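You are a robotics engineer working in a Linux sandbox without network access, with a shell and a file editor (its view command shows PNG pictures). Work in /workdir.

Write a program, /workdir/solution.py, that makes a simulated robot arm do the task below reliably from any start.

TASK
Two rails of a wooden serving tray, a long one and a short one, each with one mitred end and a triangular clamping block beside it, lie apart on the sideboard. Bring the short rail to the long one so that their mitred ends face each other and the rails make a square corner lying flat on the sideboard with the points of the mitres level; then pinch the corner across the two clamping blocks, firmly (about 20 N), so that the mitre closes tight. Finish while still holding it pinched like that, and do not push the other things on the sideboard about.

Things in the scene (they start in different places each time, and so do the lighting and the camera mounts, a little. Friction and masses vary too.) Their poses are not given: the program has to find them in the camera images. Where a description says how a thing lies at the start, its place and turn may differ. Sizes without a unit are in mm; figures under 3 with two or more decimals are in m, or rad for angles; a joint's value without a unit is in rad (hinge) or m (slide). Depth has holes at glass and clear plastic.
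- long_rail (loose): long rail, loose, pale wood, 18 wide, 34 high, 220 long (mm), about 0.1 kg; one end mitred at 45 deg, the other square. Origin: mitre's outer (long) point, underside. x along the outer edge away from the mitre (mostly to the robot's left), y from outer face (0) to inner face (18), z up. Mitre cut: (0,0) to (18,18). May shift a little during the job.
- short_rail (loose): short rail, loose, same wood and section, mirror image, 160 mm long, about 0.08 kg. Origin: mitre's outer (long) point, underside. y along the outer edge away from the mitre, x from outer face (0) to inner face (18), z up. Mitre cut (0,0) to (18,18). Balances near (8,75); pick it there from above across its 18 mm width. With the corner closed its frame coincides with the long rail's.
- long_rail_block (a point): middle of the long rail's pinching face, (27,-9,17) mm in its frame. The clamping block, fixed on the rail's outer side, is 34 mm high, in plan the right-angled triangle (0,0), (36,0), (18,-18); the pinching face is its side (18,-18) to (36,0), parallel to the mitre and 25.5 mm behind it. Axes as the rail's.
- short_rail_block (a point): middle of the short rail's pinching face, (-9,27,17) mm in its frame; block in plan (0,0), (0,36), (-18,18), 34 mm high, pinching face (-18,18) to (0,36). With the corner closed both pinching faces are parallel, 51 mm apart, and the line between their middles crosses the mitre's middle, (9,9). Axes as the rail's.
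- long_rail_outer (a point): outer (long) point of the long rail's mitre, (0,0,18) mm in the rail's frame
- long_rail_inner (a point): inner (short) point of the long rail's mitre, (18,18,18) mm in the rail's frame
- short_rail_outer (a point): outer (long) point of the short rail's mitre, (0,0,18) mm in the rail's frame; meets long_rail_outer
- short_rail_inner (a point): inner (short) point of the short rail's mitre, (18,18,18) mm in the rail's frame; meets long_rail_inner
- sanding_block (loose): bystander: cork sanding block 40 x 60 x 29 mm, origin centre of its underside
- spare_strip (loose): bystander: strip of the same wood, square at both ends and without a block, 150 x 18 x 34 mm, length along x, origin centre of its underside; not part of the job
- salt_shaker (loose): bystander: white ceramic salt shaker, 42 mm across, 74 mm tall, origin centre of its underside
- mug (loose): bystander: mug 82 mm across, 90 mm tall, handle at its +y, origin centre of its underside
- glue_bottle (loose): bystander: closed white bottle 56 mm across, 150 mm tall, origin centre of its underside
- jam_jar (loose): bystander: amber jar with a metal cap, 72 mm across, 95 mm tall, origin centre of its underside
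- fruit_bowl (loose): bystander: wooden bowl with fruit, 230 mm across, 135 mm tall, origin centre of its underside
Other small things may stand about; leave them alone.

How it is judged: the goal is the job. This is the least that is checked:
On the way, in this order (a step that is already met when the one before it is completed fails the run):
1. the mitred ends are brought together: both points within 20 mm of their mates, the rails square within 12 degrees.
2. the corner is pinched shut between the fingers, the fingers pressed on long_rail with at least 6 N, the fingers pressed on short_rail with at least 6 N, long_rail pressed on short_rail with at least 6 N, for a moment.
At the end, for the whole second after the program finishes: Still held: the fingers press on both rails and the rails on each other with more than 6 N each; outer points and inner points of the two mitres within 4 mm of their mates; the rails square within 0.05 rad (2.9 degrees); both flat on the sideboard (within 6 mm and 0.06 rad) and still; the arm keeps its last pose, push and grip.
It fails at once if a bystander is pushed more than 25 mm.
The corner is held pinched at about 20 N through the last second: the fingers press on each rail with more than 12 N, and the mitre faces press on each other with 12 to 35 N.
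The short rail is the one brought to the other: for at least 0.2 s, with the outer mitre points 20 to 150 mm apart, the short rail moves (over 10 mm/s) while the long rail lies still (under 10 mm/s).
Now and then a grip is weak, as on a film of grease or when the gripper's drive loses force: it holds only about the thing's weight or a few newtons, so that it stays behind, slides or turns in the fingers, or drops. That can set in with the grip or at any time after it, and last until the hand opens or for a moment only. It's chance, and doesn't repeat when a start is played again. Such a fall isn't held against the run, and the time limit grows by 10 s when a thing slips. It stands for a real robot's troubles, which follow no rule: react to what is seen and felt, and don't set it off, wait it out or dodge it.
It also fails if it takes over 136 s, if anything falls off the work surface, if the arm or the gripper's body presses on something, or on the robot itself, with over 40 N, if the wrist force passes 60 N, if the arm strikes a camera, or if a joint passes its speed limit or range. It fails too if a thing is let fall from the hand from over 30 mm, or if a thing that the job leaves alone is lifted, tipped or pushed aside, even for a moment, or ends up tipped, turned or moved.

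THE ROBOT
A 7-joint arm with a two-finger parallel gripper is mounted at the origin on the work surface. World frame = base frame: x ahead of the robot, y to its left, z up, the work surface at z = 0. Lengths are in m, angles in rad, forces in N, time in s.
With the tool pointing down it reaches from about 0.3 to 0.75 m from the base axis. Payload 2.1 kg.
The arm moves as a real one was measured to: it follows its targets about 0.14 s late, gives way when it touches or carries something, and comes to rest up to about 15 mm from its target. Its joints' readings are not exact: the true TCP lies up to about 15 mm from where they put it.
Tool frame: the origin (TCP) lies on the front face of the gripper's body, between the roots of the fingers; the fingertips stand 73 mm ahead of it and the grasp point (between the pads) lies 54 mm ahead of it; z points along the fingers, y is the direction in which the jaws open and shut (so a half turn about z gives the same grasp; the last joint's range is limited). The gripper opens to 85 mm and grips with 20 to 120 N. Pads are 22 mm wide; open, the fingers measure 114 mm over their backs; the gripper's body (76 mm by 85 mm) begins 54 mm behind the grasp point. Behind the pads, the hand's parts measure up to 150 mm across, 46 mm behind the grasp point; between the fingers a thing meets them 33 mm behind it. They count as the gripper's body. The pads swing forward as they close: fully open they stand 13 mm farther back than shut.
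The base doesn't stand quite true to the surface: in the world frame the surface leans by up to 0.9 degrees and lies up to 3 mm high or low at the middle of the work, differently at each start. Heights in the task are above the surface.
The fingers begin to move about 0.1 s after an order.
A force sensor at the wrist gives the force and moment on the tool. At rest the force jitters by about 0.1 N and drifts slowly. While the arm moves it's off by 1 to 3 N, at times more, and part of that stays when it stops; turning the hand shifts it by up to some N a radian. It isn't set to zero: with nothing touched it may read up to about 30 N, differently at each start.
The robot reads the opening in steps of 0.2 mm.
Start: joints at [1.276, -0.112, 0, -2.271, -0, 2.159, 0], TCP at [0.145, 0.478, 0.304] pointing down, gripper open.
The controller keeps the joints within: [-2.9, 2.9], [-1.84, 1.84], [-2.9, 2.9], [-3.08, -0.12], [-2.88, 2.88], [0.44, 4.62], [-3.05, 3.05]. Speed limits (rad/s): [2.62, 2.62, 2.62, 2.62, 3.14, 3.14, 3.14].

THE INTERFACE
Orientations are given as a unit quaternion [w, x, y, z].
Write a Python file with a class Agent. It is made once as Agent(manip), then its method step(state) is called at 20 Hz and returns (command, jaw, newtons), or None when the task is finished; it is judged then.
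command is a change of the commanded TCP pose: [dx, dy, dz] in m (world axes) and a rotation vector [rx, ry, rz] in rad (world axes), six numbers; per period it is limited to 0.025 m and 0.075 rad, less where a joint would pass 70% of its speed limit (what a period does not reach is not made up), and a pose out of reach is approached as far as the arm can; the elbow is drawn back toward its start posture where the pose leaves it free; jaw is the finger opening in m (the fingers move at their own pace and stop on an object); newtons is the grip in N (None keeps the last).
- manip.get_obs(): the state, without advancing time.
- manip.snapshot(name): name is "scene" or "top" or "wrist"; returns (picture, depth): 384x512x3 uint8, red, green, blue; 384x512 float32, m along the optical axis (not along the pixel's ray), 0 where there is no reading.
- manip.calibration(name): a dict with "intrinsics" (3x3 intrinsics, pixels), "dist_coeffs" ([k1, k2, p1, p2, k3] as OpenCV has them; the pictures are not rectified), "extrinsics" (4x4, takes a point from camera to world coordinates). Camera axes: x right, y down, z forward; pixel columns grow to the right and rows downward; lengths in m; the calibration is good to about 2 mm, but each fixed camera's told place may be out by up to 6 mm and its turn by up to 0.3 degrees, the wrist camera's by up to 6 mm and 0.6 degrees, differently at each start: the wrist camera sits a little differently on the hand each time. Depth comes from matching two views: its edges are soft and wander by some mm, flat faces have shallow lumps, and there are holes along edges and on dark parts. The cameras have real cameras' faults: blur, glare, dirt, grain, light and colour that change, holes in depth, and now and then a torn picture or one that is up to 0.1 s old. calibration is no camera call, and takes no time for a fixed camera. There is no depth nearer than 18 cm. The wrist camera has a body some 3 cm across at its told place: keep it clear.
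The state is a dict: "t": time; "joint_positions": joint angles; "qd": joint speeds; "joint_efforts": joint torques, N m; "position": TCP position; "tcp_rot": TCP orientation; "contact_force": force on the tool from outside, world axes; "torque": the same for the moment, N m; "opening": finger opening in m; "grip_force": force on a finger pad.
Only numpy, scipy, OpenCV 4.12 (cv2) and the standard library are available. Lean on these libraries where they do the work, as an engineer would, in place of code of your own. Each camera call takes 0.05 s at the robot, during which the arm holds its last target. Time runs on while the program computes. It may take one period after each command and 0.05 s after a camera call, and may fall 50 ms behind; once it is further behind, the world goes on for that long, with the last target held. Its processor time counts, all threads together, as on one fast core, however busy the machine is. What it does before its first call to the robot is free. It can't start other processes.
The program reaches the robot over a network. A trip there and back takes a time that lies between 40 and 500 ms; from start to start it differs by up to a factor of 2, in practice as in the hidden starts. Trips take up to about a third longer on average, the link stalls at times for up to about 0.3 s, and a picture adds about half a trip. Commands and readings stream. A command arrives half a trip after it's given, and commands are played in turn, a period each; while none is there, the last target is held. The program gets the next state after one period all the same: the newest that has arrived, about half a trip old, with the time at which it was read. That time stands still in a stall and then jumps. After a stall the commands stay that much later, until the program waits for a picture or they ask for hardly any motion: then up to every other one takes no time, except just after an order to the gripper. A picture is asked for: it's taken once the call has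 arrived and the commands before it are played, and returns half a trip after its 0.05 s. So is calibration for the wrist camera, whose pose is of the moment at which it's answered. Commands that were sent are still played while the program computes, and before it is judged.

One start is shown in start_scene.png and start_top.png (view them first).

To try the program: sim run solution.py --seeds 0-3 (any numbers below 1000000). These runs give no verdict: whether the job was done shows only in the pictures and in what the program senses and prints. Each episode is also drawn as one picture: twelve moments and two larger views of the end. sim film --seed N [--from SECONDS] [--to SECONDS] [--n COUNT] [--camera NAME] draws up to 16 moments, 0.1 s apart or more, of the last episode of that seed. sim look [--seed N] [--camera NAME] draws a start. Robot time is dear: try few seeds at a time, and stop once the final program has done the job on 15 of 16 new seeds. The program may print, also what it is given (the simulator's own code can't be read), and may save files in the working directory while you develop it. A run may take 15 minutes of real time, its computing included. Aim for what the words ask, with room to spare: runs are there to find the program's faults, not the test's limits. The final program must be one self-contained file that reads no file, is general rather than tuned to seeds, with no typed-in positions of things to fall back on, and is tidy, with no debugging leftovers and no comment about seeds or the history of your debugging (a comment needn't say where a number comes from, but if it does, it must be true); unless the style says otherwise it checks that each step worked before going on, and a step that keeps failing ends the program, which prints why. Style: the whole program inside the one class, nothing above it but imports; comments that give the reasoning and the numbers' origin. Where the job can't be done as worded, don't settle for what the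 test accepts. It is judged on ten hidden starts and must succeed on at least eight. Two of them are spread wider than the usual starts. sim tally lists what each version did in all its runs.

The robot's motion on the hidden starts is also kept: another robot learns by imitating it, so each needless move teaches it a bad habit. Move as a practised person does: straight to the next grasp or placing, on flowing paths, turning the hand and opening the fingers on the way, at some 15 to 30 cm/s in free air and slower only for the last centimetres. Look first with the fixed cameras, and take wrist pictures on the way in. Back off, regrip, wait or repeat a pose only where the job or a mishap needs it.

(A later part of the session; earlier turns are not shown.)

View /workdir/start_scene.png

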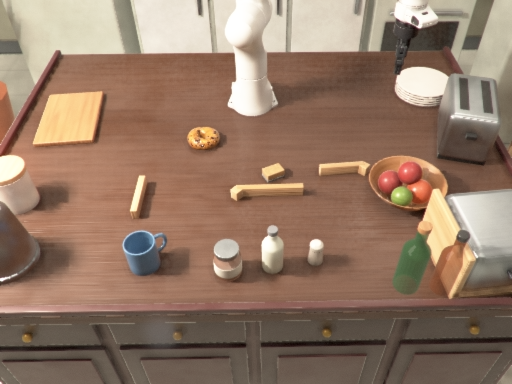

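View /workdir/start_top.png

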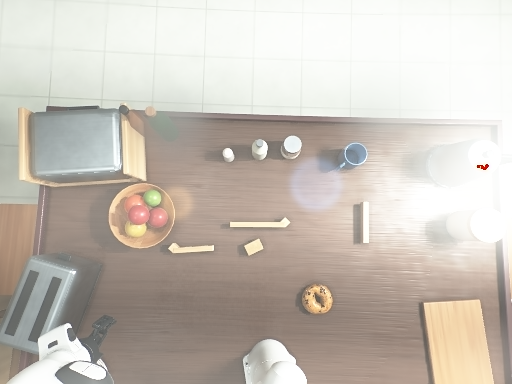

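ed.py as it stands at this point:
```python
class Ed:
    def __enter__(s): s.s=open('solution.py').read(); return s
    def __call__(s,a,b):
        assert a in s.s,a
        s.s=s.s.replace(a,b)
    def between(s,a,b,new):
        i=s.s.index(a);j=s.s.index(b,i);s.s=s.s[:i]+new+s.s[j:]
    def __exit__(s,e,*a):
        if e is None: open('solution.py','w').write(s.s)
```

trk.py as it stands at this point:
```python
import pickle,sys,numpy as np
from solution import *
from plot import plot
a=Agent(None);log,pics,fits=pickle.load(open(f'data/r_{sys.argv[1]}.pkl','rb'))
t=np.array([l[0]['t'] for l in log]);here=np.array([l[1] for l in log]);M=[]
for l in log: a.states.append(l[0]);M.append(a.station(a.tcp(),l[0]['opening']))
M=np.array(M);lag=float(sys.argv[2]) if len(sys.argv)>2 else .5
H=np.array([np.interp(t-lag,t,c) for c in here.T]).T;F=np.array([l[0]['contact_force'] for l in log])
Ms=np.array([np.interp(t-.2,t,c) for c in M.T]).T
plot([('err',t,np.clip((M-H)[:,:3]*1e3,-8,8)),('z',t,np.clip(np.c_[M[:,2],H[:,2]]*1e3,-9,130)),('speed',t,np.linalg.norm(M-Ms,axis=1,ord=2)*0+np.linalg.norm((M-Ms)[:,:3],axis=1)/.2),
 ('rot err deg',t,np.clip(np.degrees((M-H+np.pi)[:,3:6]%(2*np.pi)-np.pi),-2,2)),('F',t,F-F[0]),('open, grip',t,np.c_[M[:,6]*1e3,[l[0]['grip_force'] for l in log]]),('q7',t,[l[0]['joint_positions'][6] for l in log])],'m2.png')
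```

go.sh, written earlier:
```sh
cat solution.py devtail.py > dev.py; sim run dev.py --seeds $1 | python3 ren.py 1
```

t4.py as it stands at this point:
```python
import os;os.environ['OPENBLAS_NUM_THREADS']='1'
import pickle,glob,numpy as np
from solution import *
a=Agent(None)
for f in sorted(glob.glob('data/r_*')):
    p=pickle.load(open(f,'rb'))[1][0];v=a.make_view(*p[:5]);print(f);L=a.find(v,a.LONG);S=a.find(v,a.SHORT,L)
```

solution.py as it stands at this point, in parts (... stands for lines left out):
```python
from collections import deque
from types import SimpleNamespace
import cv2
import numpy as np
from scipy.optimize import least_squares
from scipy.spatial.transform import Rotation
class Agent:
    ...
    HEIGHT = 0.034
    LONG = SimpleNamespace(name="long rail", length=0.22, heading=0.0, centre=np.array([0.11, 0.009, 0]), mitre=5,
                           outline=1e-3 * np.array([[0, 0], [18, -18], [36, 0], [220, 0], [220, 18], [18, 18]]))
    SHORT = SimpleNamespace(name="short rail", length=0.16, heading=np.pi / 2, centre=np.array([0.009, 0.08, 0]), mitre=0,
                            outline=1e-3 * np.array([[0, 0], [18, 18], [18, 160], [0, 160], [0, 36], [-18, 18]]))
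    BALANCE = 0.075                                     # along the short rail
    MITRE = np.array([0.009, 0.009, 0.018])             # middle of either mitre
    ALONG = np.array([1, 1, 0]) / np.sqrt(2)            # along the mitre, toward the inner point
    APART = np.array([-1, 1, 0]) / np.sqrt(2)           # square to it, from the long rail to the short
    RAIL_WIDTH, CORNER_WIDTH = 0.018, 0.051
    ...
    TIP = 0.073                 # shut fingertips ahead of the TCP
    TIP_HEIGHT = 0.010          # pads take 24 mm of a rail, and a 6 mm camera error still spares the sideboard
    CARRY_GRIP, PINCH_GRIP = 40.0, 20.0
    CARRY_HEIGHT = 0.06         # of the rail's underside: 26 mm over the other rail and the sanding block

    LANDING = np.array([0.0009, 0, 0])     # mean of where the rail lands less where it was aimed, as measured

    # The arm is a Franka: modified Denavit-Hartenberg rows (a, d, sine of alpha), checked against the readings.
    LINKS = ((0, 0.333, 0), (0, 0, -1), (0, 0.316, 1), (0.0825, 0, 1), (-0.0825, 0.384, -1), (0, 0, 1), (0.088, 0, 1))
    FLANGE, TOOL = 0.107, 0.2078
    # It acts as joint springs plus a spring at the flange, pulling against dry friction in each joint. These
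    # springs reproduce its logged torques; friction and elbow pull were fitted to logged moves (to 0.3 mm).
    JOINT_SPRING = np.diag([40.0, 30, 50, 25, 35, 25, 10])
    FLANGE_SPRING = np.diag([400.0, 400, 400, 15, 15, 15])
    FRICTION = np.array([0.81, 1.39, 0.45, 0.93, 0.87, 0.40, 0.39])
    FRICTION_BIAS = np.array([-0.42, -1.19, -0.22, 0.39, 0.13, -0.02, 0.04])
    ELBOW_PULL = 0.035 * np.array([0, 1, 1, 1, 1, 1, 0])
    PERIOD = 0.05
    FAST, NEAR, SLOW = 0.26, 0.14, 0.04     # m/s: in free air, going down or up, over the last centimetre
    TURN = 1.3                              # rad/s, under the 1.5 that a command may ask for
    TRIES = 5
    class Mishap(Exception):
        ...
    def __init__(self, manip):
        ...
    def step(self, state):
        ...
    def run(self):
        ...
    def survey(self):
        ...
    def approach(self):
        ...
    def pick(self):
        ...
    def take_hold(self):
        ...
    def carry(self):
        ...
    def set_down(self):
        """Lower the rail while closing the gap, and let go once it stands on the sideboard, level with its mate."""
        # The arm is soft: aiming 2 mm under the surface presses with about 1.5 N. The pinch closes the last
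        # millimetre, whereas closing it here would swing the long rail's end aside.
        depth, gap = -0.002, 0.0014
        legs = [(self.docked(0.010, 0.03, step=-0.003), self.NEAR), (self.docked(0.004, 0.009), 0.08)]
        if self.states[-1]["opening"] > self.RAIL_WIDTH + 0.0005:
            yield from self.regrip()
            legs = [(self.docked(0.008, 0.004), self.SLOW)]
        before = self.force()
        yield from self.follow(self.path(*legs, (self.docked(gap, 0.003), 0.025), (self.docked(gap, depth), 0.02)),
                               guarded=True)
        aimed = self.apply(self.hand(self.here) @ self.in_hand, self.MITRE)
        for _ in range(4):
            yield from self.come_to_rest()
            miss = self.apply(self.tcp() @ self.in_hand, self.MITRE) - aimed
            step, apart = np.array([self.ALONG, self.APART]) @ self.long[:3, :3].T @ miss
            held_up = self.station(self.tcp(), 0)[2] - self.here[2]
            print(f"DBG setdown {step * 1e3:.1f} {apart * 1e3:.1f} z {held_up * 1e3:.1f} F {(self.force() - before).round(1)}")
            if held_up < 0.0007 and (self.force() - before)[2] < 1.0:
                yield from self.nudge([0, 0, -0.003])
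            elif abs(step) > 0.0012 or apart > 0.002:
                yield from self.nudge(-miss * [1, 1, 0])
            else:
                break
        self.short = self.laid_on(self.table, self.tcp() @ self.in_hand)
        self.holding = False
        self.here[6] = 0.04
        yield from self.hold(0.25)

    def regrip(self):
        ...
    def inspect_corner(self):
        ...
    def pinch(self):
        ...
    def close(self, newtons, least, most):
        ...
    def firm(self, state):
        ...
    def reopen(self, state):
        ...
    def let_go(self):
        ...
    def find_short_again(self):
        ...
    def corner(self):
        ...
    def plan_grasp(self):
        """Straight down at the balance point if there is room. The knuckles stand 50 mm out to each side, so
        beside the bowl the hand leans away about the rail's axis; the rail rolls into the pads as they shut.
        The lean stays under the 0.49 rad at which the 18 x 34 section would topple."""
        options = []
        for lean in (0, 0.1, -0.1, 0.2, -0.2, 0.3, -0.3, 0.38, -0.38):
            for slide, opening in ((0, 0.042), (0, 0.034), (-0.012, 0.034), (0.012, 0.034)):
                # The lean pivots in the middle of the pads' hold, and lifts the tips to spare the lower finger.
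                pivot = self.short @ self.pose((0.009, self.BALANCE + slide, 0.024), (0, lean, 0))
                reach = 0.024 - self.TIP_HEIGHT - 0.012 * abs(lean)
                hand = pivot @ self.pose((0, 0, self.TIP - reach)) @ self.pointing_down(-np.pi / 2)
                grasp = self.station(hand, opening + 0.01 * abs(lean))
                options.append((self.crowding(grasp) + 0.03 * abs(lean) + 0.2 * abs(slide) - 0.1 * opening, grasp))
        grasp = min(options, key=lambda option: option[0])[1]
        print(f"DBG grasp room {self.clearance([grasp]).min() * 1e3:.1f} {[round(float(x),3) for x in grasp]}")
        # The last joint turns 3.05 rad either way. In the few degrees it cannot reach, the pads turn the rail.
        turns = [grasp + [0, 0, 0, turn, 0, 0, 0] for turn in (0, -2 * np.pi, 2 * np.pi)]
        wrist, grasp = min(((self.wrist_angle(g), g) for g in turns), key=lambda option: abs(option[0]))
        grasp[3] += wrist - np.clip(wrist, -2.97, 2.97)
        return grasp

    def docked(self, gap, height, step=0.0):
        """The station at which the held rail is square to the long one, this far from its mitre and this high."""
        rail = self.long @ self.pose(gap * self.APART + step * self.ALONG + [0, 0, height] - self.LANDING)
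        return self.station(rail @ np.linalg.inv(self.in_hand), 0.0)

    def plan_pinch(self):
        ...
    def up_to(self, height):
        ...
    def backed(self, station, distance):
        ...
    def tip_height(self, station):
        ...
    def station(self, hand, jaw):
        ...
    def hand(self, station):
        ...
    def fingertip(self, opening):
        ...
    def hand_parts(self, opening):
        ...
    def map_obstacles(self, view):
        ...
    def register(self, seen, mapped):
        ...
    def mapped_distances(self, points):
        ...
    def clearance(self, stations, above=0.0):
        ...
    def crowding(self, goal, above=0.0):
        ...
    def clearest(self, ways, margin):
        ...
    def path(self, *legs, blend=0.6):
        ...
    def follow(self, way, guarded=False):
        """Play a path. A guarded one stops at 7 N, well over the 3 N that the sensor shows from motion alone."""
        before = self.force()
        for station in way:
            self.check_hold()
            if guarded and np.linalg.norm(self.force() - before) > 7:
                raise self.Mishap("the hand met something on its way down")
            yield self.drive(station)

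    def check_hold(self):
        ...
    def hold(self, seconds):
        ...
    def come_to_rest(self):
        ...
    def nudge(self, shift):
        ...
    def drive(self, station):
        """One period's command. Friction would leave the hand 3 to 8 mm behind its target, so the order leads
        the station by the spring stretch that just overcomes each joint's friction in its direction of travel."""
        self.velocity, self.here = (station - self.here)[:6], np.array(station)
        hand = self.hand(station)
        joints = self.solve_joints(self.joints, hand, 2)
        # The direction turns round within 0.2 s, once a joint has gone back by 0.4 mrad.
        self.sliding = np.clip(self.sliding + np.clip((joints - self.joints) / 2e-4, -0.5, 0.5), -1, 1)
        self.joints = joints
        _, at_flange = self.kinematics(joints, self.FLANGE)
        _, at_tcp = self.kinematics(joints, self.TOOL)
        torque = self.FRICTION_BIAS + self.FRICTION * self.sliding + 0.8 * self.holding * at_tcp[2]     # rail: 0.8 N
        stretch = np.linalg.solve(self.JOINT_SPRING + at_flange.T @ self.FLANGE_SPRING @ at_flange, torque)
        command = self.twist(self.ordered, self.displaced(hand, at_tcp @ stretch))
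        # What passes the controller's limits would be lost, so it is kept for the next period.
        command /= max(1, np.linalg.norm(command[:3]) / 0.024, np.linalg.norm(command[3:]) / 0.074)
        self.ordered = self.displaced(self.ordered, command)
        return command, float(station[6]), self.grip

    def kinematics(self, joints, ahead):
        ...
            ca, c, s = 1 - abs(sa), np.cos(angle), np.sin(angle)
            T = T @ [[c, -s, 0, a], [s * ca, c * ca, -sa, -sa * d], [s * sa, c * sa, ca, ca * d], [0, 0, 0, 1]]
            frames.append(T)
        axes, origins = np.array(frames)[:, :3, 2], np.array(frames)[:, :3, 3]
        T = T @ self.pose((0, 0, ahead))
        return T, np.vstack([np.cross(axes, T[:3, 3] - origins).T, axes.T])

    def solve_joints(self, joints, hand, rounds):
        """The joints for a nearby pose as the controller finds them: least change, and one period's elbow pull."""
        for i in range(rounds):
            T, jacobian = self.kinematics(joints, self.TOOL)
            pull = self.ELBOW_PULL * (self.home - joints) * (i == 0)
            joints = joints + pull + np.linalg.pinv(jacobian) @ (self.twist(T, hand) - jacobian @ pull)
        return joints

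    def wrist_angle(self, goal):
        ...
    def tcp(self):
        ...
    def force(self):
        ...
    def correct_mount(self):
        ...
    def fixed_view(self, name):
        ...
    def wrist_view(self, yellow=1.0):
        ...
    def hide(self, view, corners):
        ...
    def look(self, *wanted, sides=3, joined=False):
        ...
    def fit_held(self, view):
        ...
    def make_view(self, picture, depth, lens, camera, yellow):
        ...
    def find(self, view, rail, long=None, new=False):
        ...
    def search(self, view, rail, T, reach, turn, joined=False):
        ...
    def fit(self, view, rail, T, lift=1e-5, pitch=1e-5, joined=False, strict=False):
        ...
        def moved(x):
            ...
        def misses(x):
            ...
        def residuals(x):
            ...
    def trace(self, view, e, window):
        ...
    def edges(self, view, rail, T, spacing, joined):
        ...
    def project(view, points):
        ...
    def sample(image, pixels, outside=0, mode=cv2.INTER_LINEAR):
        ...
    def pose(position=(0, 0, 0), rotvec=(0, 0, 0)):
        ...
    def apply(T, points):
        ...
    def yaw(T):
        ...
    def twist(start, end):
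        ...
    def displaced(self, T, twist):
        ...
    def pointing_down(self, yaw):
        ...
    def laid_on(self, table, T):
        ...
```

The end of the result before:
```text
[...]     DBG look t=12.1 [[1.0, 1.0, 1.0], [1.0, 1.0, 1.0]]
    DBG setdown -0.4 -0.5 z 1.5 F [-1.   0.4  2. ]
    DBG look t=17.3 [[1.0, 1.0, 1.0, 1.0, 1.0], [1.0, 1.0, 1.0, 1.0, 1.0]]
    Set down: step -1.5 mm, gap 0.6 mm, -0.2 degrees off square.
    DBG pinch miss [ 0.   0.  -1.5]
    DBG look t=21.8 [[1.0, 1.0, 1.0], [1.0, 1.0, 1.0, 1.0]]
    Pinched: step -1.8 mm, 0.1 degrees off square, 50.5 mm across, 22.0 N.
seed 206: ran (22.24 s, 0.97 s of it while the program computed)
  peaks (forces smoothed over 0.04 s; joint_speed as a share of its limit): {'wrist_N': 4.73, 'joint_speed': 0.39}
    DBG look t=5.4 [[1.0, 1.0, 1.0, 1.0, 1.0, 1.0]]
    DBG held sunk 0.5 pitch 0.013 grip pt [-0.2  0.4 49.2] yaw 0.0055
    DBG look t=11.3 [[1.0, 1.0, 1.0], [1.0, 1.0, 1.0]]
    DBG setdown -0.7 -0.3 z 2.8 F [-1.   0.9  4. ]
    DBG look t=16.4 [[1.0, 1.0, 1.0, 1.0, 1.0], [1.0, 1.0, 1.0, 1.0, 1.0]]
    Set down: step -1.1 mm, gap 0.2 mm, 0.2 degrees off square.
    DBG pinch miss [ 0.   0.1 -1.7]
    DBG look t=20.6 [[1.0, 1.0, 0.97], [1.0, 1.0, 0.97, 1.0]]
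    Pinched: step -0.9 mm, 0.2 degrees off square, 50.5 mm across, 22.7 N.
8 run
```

```bash
cd /workdir; python3 - <<'E'
from ed import Ed
with Ed() as r:
    r.between("    LANDING = ","    # The arm is a Franka","")
    r(" - self.LANDING)",")")
    r("depth, gap = -0.002, 0.0014","depth, gap = -0.002, 0.002")
    r("""The pinch closes the last
        # millimetre, whereas closing it here would swing the long rail's end aside.""","""The rail lands about a
        # millimetre nearer than aimed; the pinch closes the rest, whereas touching here would swing the long rail.""")
    r("(self.docked(0.004, 0.009), 0.08)","(self.docked(0.005, 0.009), 0.08)")
    r("stops at 7 N, well over","stops at 8 N, well over");r("- before) > 7:","- before) > 8:")
E
bash go.sh 16,1 > o.txt; grep -vE "DBG (find|mount|pinch room)|printed|^    1799" o.txt
cat > fault2.py <<'E'

Logged = Agent
class Agent(Logged):
    k=0;n=0
    def __init__(s,m):
        super().__init__(m)
        class M:
            snapshot=staticmethod(m.snapshot);calibration=staticmethod(m.calibration)
            def get_obs(_): return s.fake(m.get_obs())
        s.manip=M()
    def fake(s,st):
        # first pinch weak at once, second one weak later on
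        if s.grip==20 and st['grip_force']>5 and (s.k==0 or s.k==1 and s.n>8): st=dict(st,grip_force=6.)
        return st
    def step(s, st):
        if s.grip==20:
            if st['grip_force']>5: s.n+=1
            elif s.n: s.n=0;s.k+=1
        return super().step(s.fake(st))
E
cat solution.py devtail.py fault2.py > devw.py; sim run devw.py --seeds 24 | grep -vE "DBG (find|mount|pinch room)"; python3 trk.py 16 .55
```

View /workdir/m2.png

```text
seed 16: ran (28.61 s, 0.89 s of it while the program computed)
  peaks (forces smoothed over 0.04 s; joint_speed as a share of its limit): {'wrist_N': 4.7, 'joint_speed': 0.41}
    DBG grasp room 77.7 [0.578, 0.209, 0.012, -2.81, -0.01, 0.003, 0.042]
    DBG way 0 [-78.1]
    DBG look t=6.8 [[1.0, 1.0, 1.0, 1.0, 1.0, 1.0]]
    DBG grasp room 79.1 [0.586, 0.223, 0.016, -2.797, -0.004, -0.007, 0.042]
    DBG way 0 [-3.1]
    DBG held sunk 1.9 pitch 0.014 grip pt [-0.6 -0.7 48. ] yaw 0.0013
    DBG look t=18.2 [[0.94, 1.0, 1.0], [1.0, 1.0, 1.0]]
    DBG setdown 0.3 -0.2 z 2.4 F [-0.5  0.7  2.2]
    DBG look t=23.0 [[1.0, 1.0, 1.0, 1.0, 0.98], [1.0, 1.0, 1.0, 1.0, 1.0]]
    Set down: step 0.4 mm, gap 0.6 mm, -0.4 degrees off square.
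    DBG pinch miss [ 0.1  0.5 -1.5]
    DBG look t=27.0 [[1.0, 1.0, 1.0], [1.0, 1.0, 1.0, 0.66]]
    Pinched: step 0.7 mm, -0.2 degrees off square, 50.5 mm across, 22.1 N.
seed 1: ran (31.48 s, 1.04 s of it while the program computed)
  peaks (forces smoothed over 0.04 s; joint_speed as a share of its limit): {'wrist_N': 7.47, 'joint_speed': 0.39}
    DBG grasp room 9.6 [0.519, 0.337, 0.018, -2.677, 0.271, 0.149, 0.037]
    DBG way 0 [-37.8]
    DBG look t=7.2 [[1.0, 1.0, 1.0, 1.0, 1.0, 1.0]]
    DBG grasp room 9.6 [0.515, 0.334, 0.016, -2.664, 0.188, 0.099, 0.036]
    DBG way 2 [ 6.2  6.1 -3. ]
    DBG held sunk 2.7 pitch 0.015 grip pt [-11.8   0.   53.5] yaw 0.0000
    DBG look t=19.1 [[1.0, 1.0, 1.0], [1.0, 1.0, 1.0]]
    DBG setdown -3.5 2.6 z 2.7 F [-0.8  0.4  0.9]
    DBG setdown -0.7 -0.6 z 2.6 F [-0.7 -0.1  1.1]
    DBG look t=25.4 [[1.0, 0.0, 1.0, 1.0, 1.0], [1.0, 1.0, 1.0, 1.0, 1.0]]
    Set down: step -0.1 mm, gap 2.6 mm, -0.3 degrees off square.
    DBG pinch miss [ 0.5 -0.4 -0.6]
    DBG look t=29.9 [[1.0, 1.0, 1.0], [1.0, 1.0, 1.0, 0.0]]
    Pinched: step 0.7 mm, 0.1 degrees off square, 50.5 mm across, 23.0 N.
seed 1 drawn, picture: /workdir/pics/film_57_1.png
seed 16 drawn, picture: /workdir/pics/film_57_16.png
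2 run

seed 24: ran (30.72 s, 1.1 s of it while the program computed)
  peaks (forces smoothed over 0.04 s; joint_speed as a share of its limit): {'wrist_N': 5.53, 'joint_speed': 0.53}
  printed:
    1799216861.219
    DBG grasp room 46.8 [0.511, 0.193, 0.007, -3.074, 0.013, -0.007, 0.042]
    DBG way 0 [-59.9]
    DBG look t=5.2 [[1.0, 1.0, 1.0, 1.0, 1.0, 1.0]]
    DBG grasp room 46.8 [0.518, 0.194, 0.013, -3.054, 0.025, -0.021, 0.042]
    DBG way 2 [ 7.6  4.2 -8.7]
    DBG held sunk 7.5 pitch -0.021 grip pt [ 2.   0.3 44.6] yaw -0.0024
    DBG look t=16.6 [[1.0, 1.0, 1.0], [1.0, 1.0, 1.0]]
    DBG setdown -0.9 -0.3 z 2.6 F [0.1 0.8 1.6]
    DBG look t=21.9 [[1.0, 1.0, 1.0, 0.0, 1.0], [1.0, 1.0, 1.0, 1.0, 1.0]]
    Set down: step 0.9 mm, gap 2.4 mm, -0.6 degrees off square.
    DBG pinch miss [ 0.5 -1.1 -0.9]
    24.6 s: the grip is only 6.0 N.
    DBG look t=26.9 [[1.0, 1.0, 1.0], [1.0, 1.0, 1.0, 0.6]]
    27.0 s: the grip is only 6.0 N.
    DBG look t=29.1 [[1.0, 1.0, 1.0], [1.0, 1.0, 1.0, 1.0]]
    Pinched: step 1.7 mm, 0.0 degrees off square, 50.7 mm across, 22.5 N.
seed 24 drawn, picture: /workdir/pics/film_58_24.png
1 run
```

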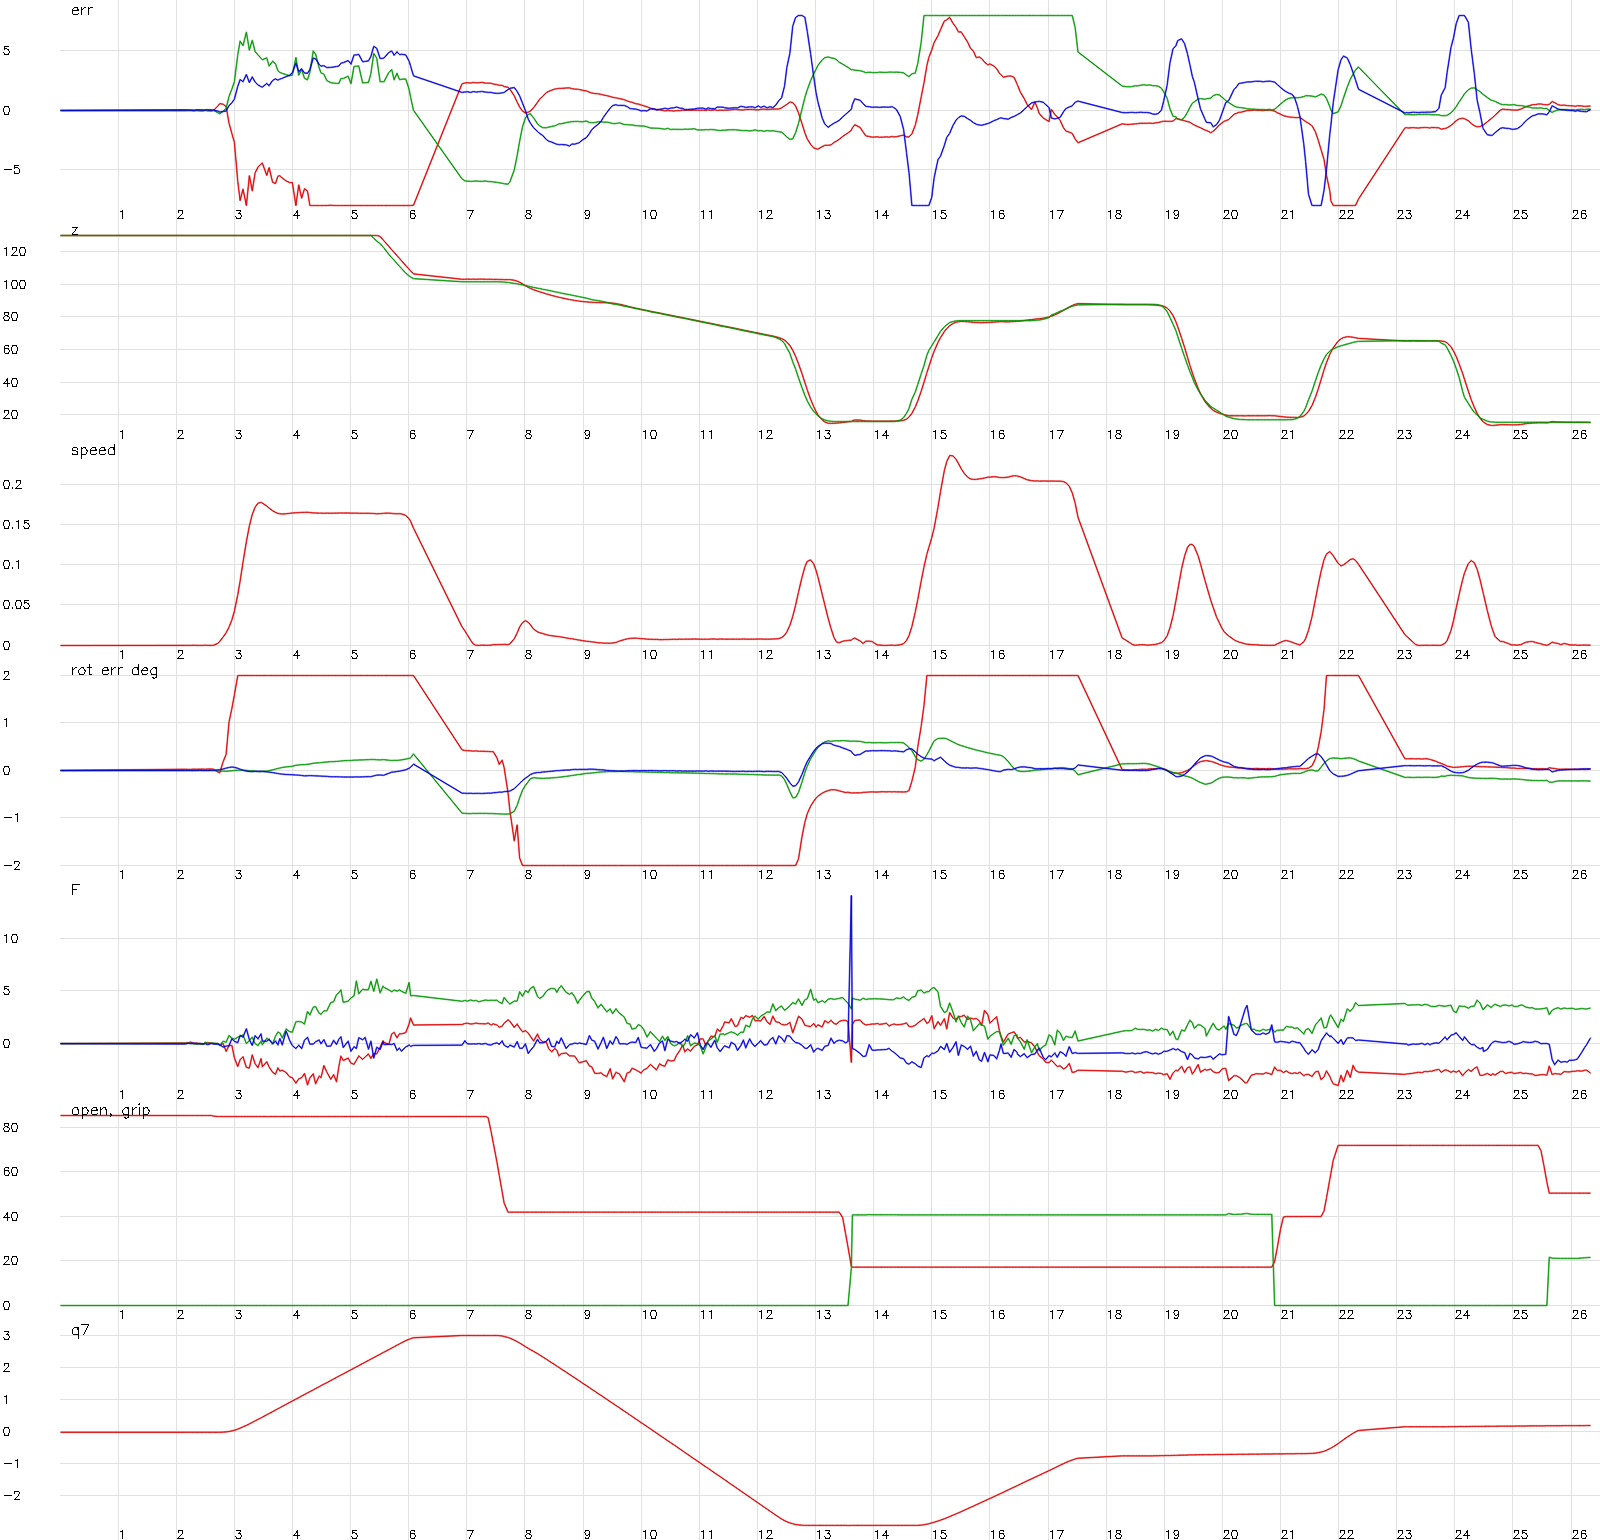

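```bash
cd /workdir; python3 - <<'E'
from ed import Ed
with Ed() as r:
    r.between("        # The last joint turns 3.05","    def docked(",'''        # The last joint turns 3.05 rad either way. In the few degrees it cannot reach, the pads turn the rail;
        # the cost on turning keeps the hand from swinging round to the other end of its range for a trifle.
        options = []
        for turn in (0, -2 * np.pi, 2 * np.pi):
            turned = grasp + [0, 0, 0, turn, 0, 0, 0]
            wrist = self.wrist_angle(turned)
            excess = wrist - np.clip(wrist, -2.97, 2.97)
            turned[3] += excess
            options.append((abs(excess) + 0.04 * abs(turned[3] - self.here[3]), turned))
        return min(options, key=lambda option: option[0])[1]

''')
    r.between("    def solve_joints(","    def tcp(",'''    def solve_joints(self, joints, hand, periods=1):
        """The joints for a nearby pose as the controller finds them: least change, plus the elbow's pull."""
        for pull in (periods * self.ELBOW_PULL * (self.home - joints), np.zeros(7)):
            T, jacobian = self.kinematics(joints, self.TOOL)
            joints = joints + pull + np.linalg.pinv(jacobian) @ (self.twist(T, hand) - jacobian @ pull)
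        return joints

    def wrist_angle(self, goal):
        """The last joint's angle at this station, reached slowly enough for the elbow to settle."""
        joints = self.joints
        for station in np.linspace(self.here, goal, 13)[1:]:
            joints = self.solve_joints(joints, self.hand(station), periods=40)
        return joints[6]

''')
    r("self.solve_joints(self.joints, hand, 2)","self.solve_joints(self.joints, hand)")
E
cat > t5.py <<'E'
import os;os.environ['OPENBLAS_NUM_THREADS']='1'
import pickle,glob,numpy as np,io,contextlib,copy
from solution import Agent
d=pickle.load(open(sorted(glob.glob('data/p_*'))[1],'rb'))
class M:
    def get_obs(s):return d['st']
    def snapshot(s,n):return d[n][0]
    def calibration(s,n):return d[n][1]
with contextlib.redirect_stdout(io.StringIO()):
    a=Agent(M());a.states.append(d['st']);a.survey();S=a.short;keep=copy.deepcopy((a.here,a.joints,a.ordered));out=[]
    for base in (S,a.pose((0,-.15,0))@S):
      for t in np.arange(-.5,.5,.06):
        a.here,a.joints,a.ordered=copy.deepcopy(keep);c=np.array([.009,.075,0]);a.short=base@a.pose(c,(0,0,t))@a.pose(-c)
        g=a.plan_grasp();m=0
        for s in a.path((a.backed(g,.09),.26)):a.drive(s);m=max(m,abs(a.joints[6]))
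        a.short=a.short@a.pose(c,(0,0,.03*np.sign(np.random.randn())))@a.pose(-c);g2=a.plan_grasp()
        for s in list(a.path((g2,.1)))+[g2]*25:a.drive(s);m=max(m,abs(a.joints[6]))
        off=(a.yaw(np.linalg.inv(a.short)@a.hand(g2))+np.pi/2)
        out.append(f'{g[3]:.2f}>{g2[3]:.2f} q7max {m:.2f} off {off:.2f}')
print('\n'.join(' | '.join(out[i:i+4]) for i in range(0,len(out),4)))
E
python3 t5.py; cp solution.py solution_dbg.py; sed -i '/print(f"DBG/d' solution.py; awk 'length>120{print FILENAME": "FNR" "length}' solution.py; sed -n '1,60p;286,560p' solution.py
```

```text
2.88>2.91 q7max 3.20 off 0.00 | 2.94>2.91 q7max 3.20 off 0.00 | 2.92>2.94 q7max 3.22 off -0.02 | 2.92>2.93 q7max 3.17 off -0.15
-3.10>-3.02 q7max 3.01 off 0.17 | -3.10>-3.02 q7max 3.02 off 0.05 | -3.04>-3.02 q7max 2.97 off 0.05 | -2.98>-2.95 q7max 2.92 off -0.00
-2.92>-2.89 q7max 2.87 off 0.00 | -2.86>-2.83 q7max 2.83 off -0.00 | -2.80>-2.77 q7max 2.78 off 0.00 | -2.74>-2.71 q7max 2.74 off 0.00
-2.68>-2.65 q7max 2.69 off -0.00 | -2.62>-2.59 q7max 2.74 off 0.00 | -2.56>-2.53 q7max 2.71 off 0.00 | -2.50>-2.34 q7max 2.93 off 0.14
-2.38>-2.34 q7max 2.96 off 0.14 | 2.88>2.91 q7max 2.62 off 0.00 | 2.94>2.97 q7max 2.68 off 0.00 | 3.00>3.03 q7max 2.74 off 0.00
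3.06>3.03 q7max 2.74 off 0.00 | 3.12>3.15 q7max 2.86 off -0.00 | 3.18>3.21 q7max 2.92 off -0.00 | 3.24>3.21 q7max 2.92 off -0.00
3.30>3.33 q7max 3.04 off -0.00 | 3.36>3.36 q7max 3.07 off -0.03 | 3.36>3.36 q7max 3.07 off -0.09 | 3.36>3.36 q7max 3.07 off -0.09
3.36>3.36 q7max 3.07 off -0.15 | -2.63>-2.58 q7max 2.99 off 0.07 | -2.63>-2.58 q7max 2.99 off 0.01 | -2.57>-2.54 q7max 2.93 off -0.00
-2.51>-2.54 q7max 2.89 off -0.00 | -2.45>-2.42 q7max 2.81 off -0.00
solution.py: 24 122
solution.py: 206 122
solution.py: 210 132
solution.py: 222 121
solution.py: 394 121
solution.py: 431 124
solution.py: 457 123
solution.py: 491 121
solution.py: 796 121
from collections import deque
from types import SimpleNamespace

import cv2
import numpy as np
from scipy.optimize import least_squares
from scipy.spatial.transform import Rotation


class Agent:
    """Carries the short rail to the long one, sets it down mitre to mitre and pinches the corner.

    The top camera finds the rails and maps what stands about. It and the arm disagree by up to 25 mm, so
    each fine move is aimed from a wrist picture taken on the way in, where those errors cancel.

    Poses are 4x4 matrices in the world as the joint readings tell it. Paths are made of 'stations':
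    (x, y, z of the shut fingertips, yaw, tilt about x, tilt about y, jaw order).
    """

    # The rails as the task gives them. Outlines run counter-clockwise; 'mitre' numbers the mitred side.
    HEIGHT = 0.034
    LONG = SimpleNamespace(name="long rail", length=0.22, heading=0.0, centre=np.array([0.11, 0.009, 0]), mitre=5,
                           outline=1e-3 * np.array([[0, 0], [18, -18], [36, 0], [220, 0], [220, 18], [18, 18]]))
    SHORT = SimpleNamespace(name="short rail", length=0.16, heading=np.pi / 2, centre=np.array([0.009, 0.08, 0]), mitre=0,
                            outline=1e-3 * np.array([[0, 0], [18, 18], [18, 160], [0, 160], [0, 36], [-18, 18]]))
    BALANCE = 0.075                                     # along the short rail
    MITRE = np.array([0.009, 0.009, 0.018])             # middle of either mitre
    ALONG = np.array([1, 1, 0]) / np.sqrt(2)            # along the mitre, toward the inner point
    APART = np.array([-1, 1, 0]) / np.sqrt(2)           # square to it, from the long rail to the short
    RAIL_WIDTH, CORNER_WIDTH = 0.018, 0.051

    # The hand.
    TIP = 0.073                 # shut fingertips ahead of the TCP
    TIP_HEIGHT = 0.010          # pads take 24 mm of a rail, and a 6 mm camera error still spares the sideboard
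    CARRY_GRIP, PINCH_GRIP = 40.0, 20.0
    CARRY_HEIGHT = 0.06         # of the rail's underside: 26 mm over the other rail and the sanding block

    # The arm is a Franka: modified Denavit-Hartenberg rows (a, d, sine of alpha), checked against the readings.
    LINKS = ((0, 0.333, 0), (0, 0, -1), (0, 0.316, 1), (0.0825, 0, 1), (-0.0825, 0.384, -1), (0, 0, 1), (0.088, 0, 1))
    FLANGE, TOOL = 0.107, 0.2078
    # It acts as joint springs plus a spring at the flange, pulling against dry friction in each joint. These
    # springs reproduce its logged torques; friction and elbow pull were fitted to logged moves (to 0.3 mm).
    JOINT_SPRING = np.diag([40.0, 30, 50, 25, 35, 25, 10])
    FLANGE_SPRING = np.diag([400.0, 400, 400, 15, 15, 15])
    FRICTION = np.array([0.81, 1.39, 0.45, 0.93, 0.87, 0.40, 0.39])
    FRICTION_BIAS = np.array([-0.42, -1.19, -0.22, 0.39, 0.13, -0.02, 0.04])
    ELBOW_PULL = 0.035 * np.array([0, 1, 1, 1, 1, 1, 0])

    PERIOD = 0.05
    FAST, NEAR, SLOW = 0.26, 0.14, 0.04     # m/s: in free air, going down or up, over the last centimetre
    TURN = 1.3                              # rad/s, under the 1.5 that a command may ask for
    TRIES = 5

    class Mishap(Exception):
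        """A step did not work."""

    def __init__(self, manip):
        self.manip = manip
        self.job = self.run()
        self.states = deque(maxlen=12)
        self.here[6] = self.open_width
        yield from self.hold(0.35)

    def let_go(self):
        """After a mishap: ease to a stop, put down what is still held, open the fingers and draw them clear."""
        carried, self.holding = self.holding, False
        velocity = self.velocity
        for share in (0.8, 0.6, 0.4, 0.2):
            yield self.drive(self.here + np.r_[share * velocity, 0])
        if carried:
            self.short = None
        if carried and self.states[-1]["opening"] > self.RAIL_WIDTH - 0.004:
            yield from self.come_to_rest()
            before = self.force()
            while (self.force() - before)[2] < 2.5 and self.tip_height(self.here) > self.TIP_HEIGHT - 0.004:
                yield self.drive(self.here - [0, 0, 0.03 * self.PERIOD, 0, 0, 0, 0])
            self.short = self.laid_on(self.table, self.hand(self.here) @ self.in_hand)
        if self.here[6] == 0:
            self.here[6] = self.open_width
            yield from self.hold(0.3)
        yield from self.follow(self.path(*self.up_to(0.06)))

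    def find_short_again(self):
        """The short rail is not where it should be. It is the one bar that is not on the map of things that
        stay put. If the arm hides it from the fixed cameras, the wrist camera looks from higher up."""
        for name in ("scene", "top", "wrist"):
            if name == "wrist":
                yield from self.follow(self.path(*self.up_to(0.2)))
                yield from self.hold(0.25)
            view = self.wrist_view() if name == "wrist" else self.fixed_view(name)
            found = self.find(view, self.SHORT, self.long, new=True)
            if found is not None:
                self.short = self.laid_on(self.table, found)
                return
        raise self.Mishap("no camera shows the short rail standing on the sideboard")

    def corner(self):
        """How the mitres meet: step along them, gap between them, and the angle off square."""
        short = np.linalg.inv(self.long) @ self.short
        miss = self.apply(short, self.MITRE) - self.MITRE
        return miss @ self.ALONG, miss @ self.APART, self.yaw(short)

    # ------------------------------------------------------------------ where the hand goes

    def plan_grasp(self):
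        """Straight down at the balance point if there is room. The knuckles stand 50 mm out to each side, so
        beside the bowl the hand leans away about the rail's axis; the rail rolls into the pads as they shut.
        The lean stays under the 0.49 rad at which the 18 x 34 section would topple."""
        options = []
        for lean in (0, 0.1, -0.1, 0.2, -0.2, 0.3, -0.3, 0.38, -0.38):
            for slide, opening in ((0, 0.042), (0, 0.034), (-0.012, 0.034), (0.012, 0.034)):
                # The lean pivots in the middle of the pads' hold, and lifts the tips to spare the lower finger.
                pivot = self.short @ self.pose((0.009, self.BALANCE + slide, 0.024), (0, lean, 0))
                reach = 0.024 - self.TIP_HEIGHT - 0.012 * abs(lean)
                hand = pivot @ self.pose((0, 0, self.TIP - reach)) @ self.pointing_down(-np.pi / 2)
                grasp = self.station(hand, opening + 0.01 * abs(lean))
                options.append((self.crowding(grasp) + 0.03 * abs(lean) + 0.2 * abs(slide) - 0.1 * opening, grasp))
        grasp = min(options, key=lambda option: option[0])[1]
        # The last joint turns 3.05 rad either way. In the few degrees it cannot reach, the pads turn the rail;
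        # the cost on turning keeps the hand from swinging round to the other end of its range for a trifle.
        options = []
        for turn in (0, -2 * np.pi, 2 * np.pi):
            turned = grasp + [0, 0, 0, turn, 0, 0, 0]
            wrist = self.wrist_angle(turned)
            excess = wrist - np.clip(wrist, -2.97, 2.97)
            turned[3] += excess
            options.append((abs(excess) + 0.04 * abs(turned[3] - self.here[3]), turned))
        return min(options, key=lambda option: option[0])[1]

    def docked(self, gap, height, step=0.0):
        """The station at which the held rail is square to the long one, this far from its mitre and this high."""
        rail = self.long @ self.pose(gap * self.APART + step * self.ALONG + [0, 0, height])
        return self.station(rail @ np.linalg.inv(self.in_hand), 0.0)

    def plan_pinch(self):
        """Pads across the two blocks, camera on the inner side. The 22 mm pads have only 1.7 mm to spare on the
        25.5 mm faces before they meet the rails, so they go 3.5 mm toward the outer point. Beside something
        tall the hand opens less, or leans about the line of the pinch, which keeps the pads flat on the faces."""
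        short = np.linalg.inv(self.long) @ self.short
        middle = (np.array([0.027, -0.009, 0]) + self.apply(short, [-0.009, 0.027, 0])) / 2 - 0.0035 * self.ALONG
        pivot = self.long @ self.pose((*middle[:2], 0.022)) @ self.pointing_down(self.yaw(short) / 2 - 0.75 * np.pi)
        ahead = self.fingertip(self.CORNER_WIDTH) - (0.022 - self.TIP_HEIGHT)
        options = []
        for lean in (0, 0.2, -0.2, 0.4, -0.4):
            for opening in (0.072, 0.064):
                goal = self.station(pivot @ self.pose(rotvec=(0, lean, 0)) @ self.pose((0, 0, -ahead)), opening)
                options.append((self.crowding(goal, self.HEIGHT + 0.01) + 0.02 * abs(lean) - 0.1 * opening, goal))
        goal = min(options, key=lambda option: option[0])[1]
        return goal

    def up_to(self, height):
        """The leg, if one is needed, that draws the fingertips back to this height."""
        rise = height - self.tip_height(self.here)
        return [(self.backed(self.here, rise), self.NEAR)] if rise > 0.005 else []

    def backed(self, station, distance):
        """The station drawn back along the fingers."""
        return station - np.r_[distance * self.hand(station)[:3, 2], 0, 0, 0, 0]

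    def tip_height(self, station):
        return self.apply(np.linalg.inv(self.table), station[:3])[2]

    def station(self, hand, jaw):
        axis = np.cross([0, 0, -1], hand[:3, 2])
        tilt = axis / np.sinc(np.arcsin(np.linalg.norm(axis)) / np.pi)
        return np.r_[self.apply(hand, [0, 0, self.TIP]), self.yaw(self.pose(rotvec=-tilt) @ hand), tilt[:2], jaw]

    def hand(self, station):
        return self.pose(station[:3], (*station[4:6], 0)) @ self.pointing_down(station[3]) @ self.pose((0, 0, -self.TIP))

    # ------------------------------------------------------------------ keeping clear of things

    def fingertip(self, opening):
        """The pads swing on 57.5 mm links, which puts them the task's 13 mm farther back when fully open."""
        return self.TIP - 0.0575 + np.sqrt(0.0575 ** 2 - (opening / 2 - 0.0055) ** 2)

    def hand_parts(self, opening):
        """Corners of the hand's convex parts in the tool frame: the task's sizes, and for the links
        between them the outlines in the wrist pictures."""
        half, tip = opening / 2, self.fingertip(opening)
        finger = [(0.011, [(half, tip), (half + 0.008, tip), (half + 0.015, tip - 0.038), (half, tip - 0.038)]),
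                  (0.018, [(half + 0.001, tip - 0.044), (half + 0.014, tip - 0.044), (0.02, -0.03), (0.007, -0.03)]),
                  (0.012, [(half + 0.01, tip - 0.036), (half + 0.033, tip - 0.046), (0.069, -0.025), (0.02, -0.035)])]
        parts = [np.array([(x, side * y, z) for x in (-depth, depth) for y, z in outline])
                 for depth, outline in finger for side in (-1, 1)]
        body = [(side * x, y, z) for side in (-1, 1) for x, z in ((0.015, 0), (0.035, -0.03)) for y in (-0.042, 0.042)]
        return parts + [np.array(body)]

    def map_obstacles(self, view):
        """For every centimetre of height, how far each spot is from anything that high. The map starts 0.2 m
        ahead of the base and ends 0.22 m up, which leaves out the robot in its start pose."""
        self.cell, self.map_corner, self.map_shift = 0.003, np.array([0.2, -0.7]), np.zeros(3)
        self.mapped_long, self.mapped_short = self.long, self.short
        height = np.nan_to_num(view.height)
        # Lone wild readings disagree with their neighbours, and the false ramp that soft depth hangs from a
        # high edge has much higher ones.
        smooth = cv2.medianBlur(height, 3)
        standing = (abs(height - smooth) < 0.008) & (height > cv2.dilate(smooth, np.ones((3, 3))) - 0.015)
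        standing &= (height > 0.015) & (height < 0.22)
        cells = np.round((view.cloud[standing][:, :2] - self.map_corner) / self.cell).astype(int)
        top = np.zeros((470, 250))
        inside = np.all((cells >= 0) & (cells < top.shape[::-1]), axis=1)
        np.maximum.at(top, (cells[inside, 1], cells[inside, 0]), height[standing][inside])
        # The short rail, with the 12 mm skirt that soft depth gives it, is no obstacle; nor are specks.
        outline = self.apply(self.short, np.c_[self.SHORT.outline, np.zeros(6)])[:, :2]
        rail = cv2.fillPoly(np.zeros(top.shape, np.uint8), [np.int32(np.round((outline - self.map_corner) / self.cell))], 1)
        top[(cv2.dilate(rail, np.ones((9, 9))) > 0) & (top < self.HEIGHT + 0.01)] = 0
        top[cv2.boxFilter(np.float32(top > 0), -1, (5, 5), normalize=False) < 5] = 0
        self.levels = np.arange(0.02, 0.225, 0.01)
        # Compared with the wrist camera's depth, the top camera's loses a cell or so of a thin rim.
        top = cv2.dilate(top, cv2.getStructuringElement(cv2.MORPH_CROSS, (3, 3)))
        self.distances = np.dstack([self.cell * cv2.distanceTransform(np.uint8(top < level - 0.005), cv2.DIST_L2, 5)
                                    for level in self.levels])

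    def register(self, seen, mapped):
        """Shift the map to agree with the arm, by a rail seen from the wrist that has not moved since mapping."""
        shift = (self.apply(seen, self.MITRE) - self.apply(mapped, self.MITRE)) * [1, 1, 0]
        if np.linalg.norm(shift) < 0.03 and mapped[:3, 0] @ seen[:3, 0] > np.cos(0.04):
            self.map_shift = shift

    def mapped_distances(self, points):
        cells = np.round((points[..., :2] - self.map_corner) / self.cell).astype(int)
        cells = np.clip(cells, 0, np.array(self.distances.shape[1::-1]) - 1)
        return self.distances[cells[..., 1], cells[..., 0]]

    def clearance(self, stations, above=0.0):
        """For each station, how near points on the hand, its camera and a held rail are to things over 'above'."""
        parts = self.hand_parts(self.RAIL_WIDTH if self.holding else stations[-1][6])
        parts.append(self.mount[:3, 3] + 0.02 * np.r_[np.eye(3), -np.eye(3)])
        if self.holding:
            parts.append(self.apply(self.in_hand, np.c_[self.SHORT.outline, np.zeros(6)]))
        body = np.vstack([part + share * (np.roll(part, 1, 0) - part) for part in parts for share in np.arange(0, 1, 0.2)])
        points = np.array([self.apply(self.hand(s), body) for s in stations])
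        heights = self.apply(np.linalg.inv(self.table), points)[..., 2:]
        distances = np.hypot(self.mapped_distances(points - self.map_shift), np.maximum(heights - self.levels, 0))
        return distances[..., self.levels > above].min(2)

    def crowding(self, goal, above=0.0):
        """How badly the last 4 cm of the approach to a goal fall short of 10 mm of room, over all of the hand."""
        room = self.clearance([self.backed(goal, distance) for distance in (0, 0.02, 0.04)], above)
        return np.linalg.norm(np.maximum(0.01 - room, 0))

    def clearest(self, ways, margin):
        """The first way that keeps the margin (or the room it starts with, if that is less), else the best."""
        shortfalls = []
        for way in ways:
            room = self.clearance(way[::2]).min(1)
            # The room asked for grows from what there is at the start to the margin as the hand moves off.
            gone = np.linalg.norm(way[::2, :3] - way[0, :3], axis=1)
            shortfalls.append((np.minimum(room[0] - 0.003 + 0.15 * gone, margin) - room).max())
            if shortfalls[-1] <= 0:
                break
        return ways[np.argmin(shortfalls)]

    # ------------------------------------------------------------------ moving

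    def path(self, *legs, blend=0.6):
        """Stations a period apart along legs of (end, speed). Smoothing over 'blend' seconds rounds the
        corners and eases the start and the stop, so that the legs flow into each other."""
        knots = np.array([self.here] + [end for end, _ in legs])
        moves = np.diff(knots, axis=0)
        times = np.r_[0, np.cumsum([max(np.linalg.norm(move[:3]) / speed, np.linalg.norm(move[3:6]) / self.TURN, 1e-3)
                                    for move, (_, speed) in zip(moves, legs)])]
        window = np.hanning(int(round(blend / self.PERIOD)) + 2)[1:-1]
        ticks = np.arange(1 - len(window), np.ceil(times[-1] / self.PERIOD) + len(window)) * self.PERIOD
        smooth = [np.convolve(np.interp(ticks, times, column), window / window.sum(), "valid") for column in knots.T[:6]]
        # A leg's jaw order is given as the hand enters that leg.
        leg = np.searchsorted(times, np.arange(len(smooth[0])) * self.PERIOD - blend / 2, "right")
        return np.column_stack(smooth + [knots[np.clip(leg, min(1, len(legs)), len(legs)), 6]])

    def follow(self, way, guarded=False):
        """Play a path. A guarded one stops at 8 N, well over the 3 N that the sensor shows from motion alone."""
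        before = self.force()
        for station in way:
            self.check_hold()
            if guarded and np.linalg.norm(self.force() - before) > 8:
                raise self.Mishap("the hand met something on its way down")
            yield self.drive(station)

    def check_hold(self):
        if self.holding and self.states[-1]["opening"] < self.RAIL_WIDTH - 0.004:
            raise self.Mishap("the short rail slipped out of the fingers")

    def hold(self, seconds):
        yield from self.follow([self.here] * int(round(seconds / self.PERIOD)))

    def come_to_rest(self):
        """Wait until the readings have caught up with the orders and show under 2 mm/s."""
        yield from self.hold(self.delay - 0.15)
        for _ in range(int(1.0 / self.PERIOD)):
            old, new = self.states[-4], self.states[-1]
            if np.linalg.norm(new["position"] - old["position"]) < 0.002 * (new["t"] - old["t"]):
                return
            yield from self.hold(self.PERIOD)

    def nudge(self, shift):
        yield from self.follow(self.path((self.here + np.r_[shift, 0, 0, 0, 0], self.SLOW), blend=0.3))

    def drive(self, station):
        """One period's command. Friction would leave the hand 3 to 8 mm behind its target, so the order leads
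        the station by the spring stretch that just overcomes each joint's friction in its direction of travel."""
        self.velocity, self.here = (station - self.here)[:6], np.array(station)
        hand = self.hand(station)
        joints = self.solve_joints(self.joints, hand)
        # The direction turns round within 0.2 s, once a joint has gone back by 0.4 mrad.
        self.sliding = np.clip(self.sliding + np.clip((joints - self.joints) / 2e-4, -0.5, 0.5), -1, 1)
        self.joints = joints
        _, at_flange = self.kinematics(joints, self.FLANGE)
        _, at_tcp = self.kinematics(joints, self.TOOL)
        torque = self.FRICTION_BIAS + self.FRICTION * self.sliding + 0.8 * self.holding * at_tcp[2]     # rail: 0.8 N
        stretch = np.linalg.solve(self.JOINT_SPRING + at_flange.T @ self.FLANGE_SPRING @ at_flange, torque)
        command = self.twist(self.ordered, self.displaced(hand, at_tcp @ stretch))
        # What passes the controller's limits would be lost, so it is kept for the next period.
        command /= max(1, np.linalg.norm(command[:3]) / 0.024, np.linalg.norm(command[3:]) / 0.074)
        self.ordered = self.displaced(self.ordered, command)
        return command, float(station[6]), self.grip

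    def kinematics(self, joints, ahead):
        """Pose and Jacobian of the point this far along the last joint's axis."""
        T, frames = np.eye(4), []
        for (a, d, sa), angle in zip(self.LINKS, joints):
            ca, c, s = 1 - abs(sa), np.cos(angle), np.sin(angle)
            T = T @ [[c, -s, 0, a], [s * ca, c * ca, -sa, -sa * d], [s * sa, c * sa, ca, ca * d], [0, 0, 0, 1]]
            frames.append(T)
        axes, origins = np.array(frames)[:, :3, 2], np.array(frames)[:, :3, 3]
        T = T @ self.pose((0, 0, ahead))
        return T, np.vstack([np.cross(axes, T[:3, 3] - origins).T, axes.T])

    def solve_joints(self, joints, hand, periods=1):
        """The joints for a nearby pose as the controller finds them: least change, plus the elbow's pull."""
        for pull in (periods * self.ELBOW_PULL * (self.home - joints), np.zeros(7)):
            T, jacobian = self.kinematics(joints, self.TOOL)
            joints = joints + pull + np.linalg.pinv(jacobian) @ (self.twist(T, hand) - jacobian @ pull)
        return joints
```

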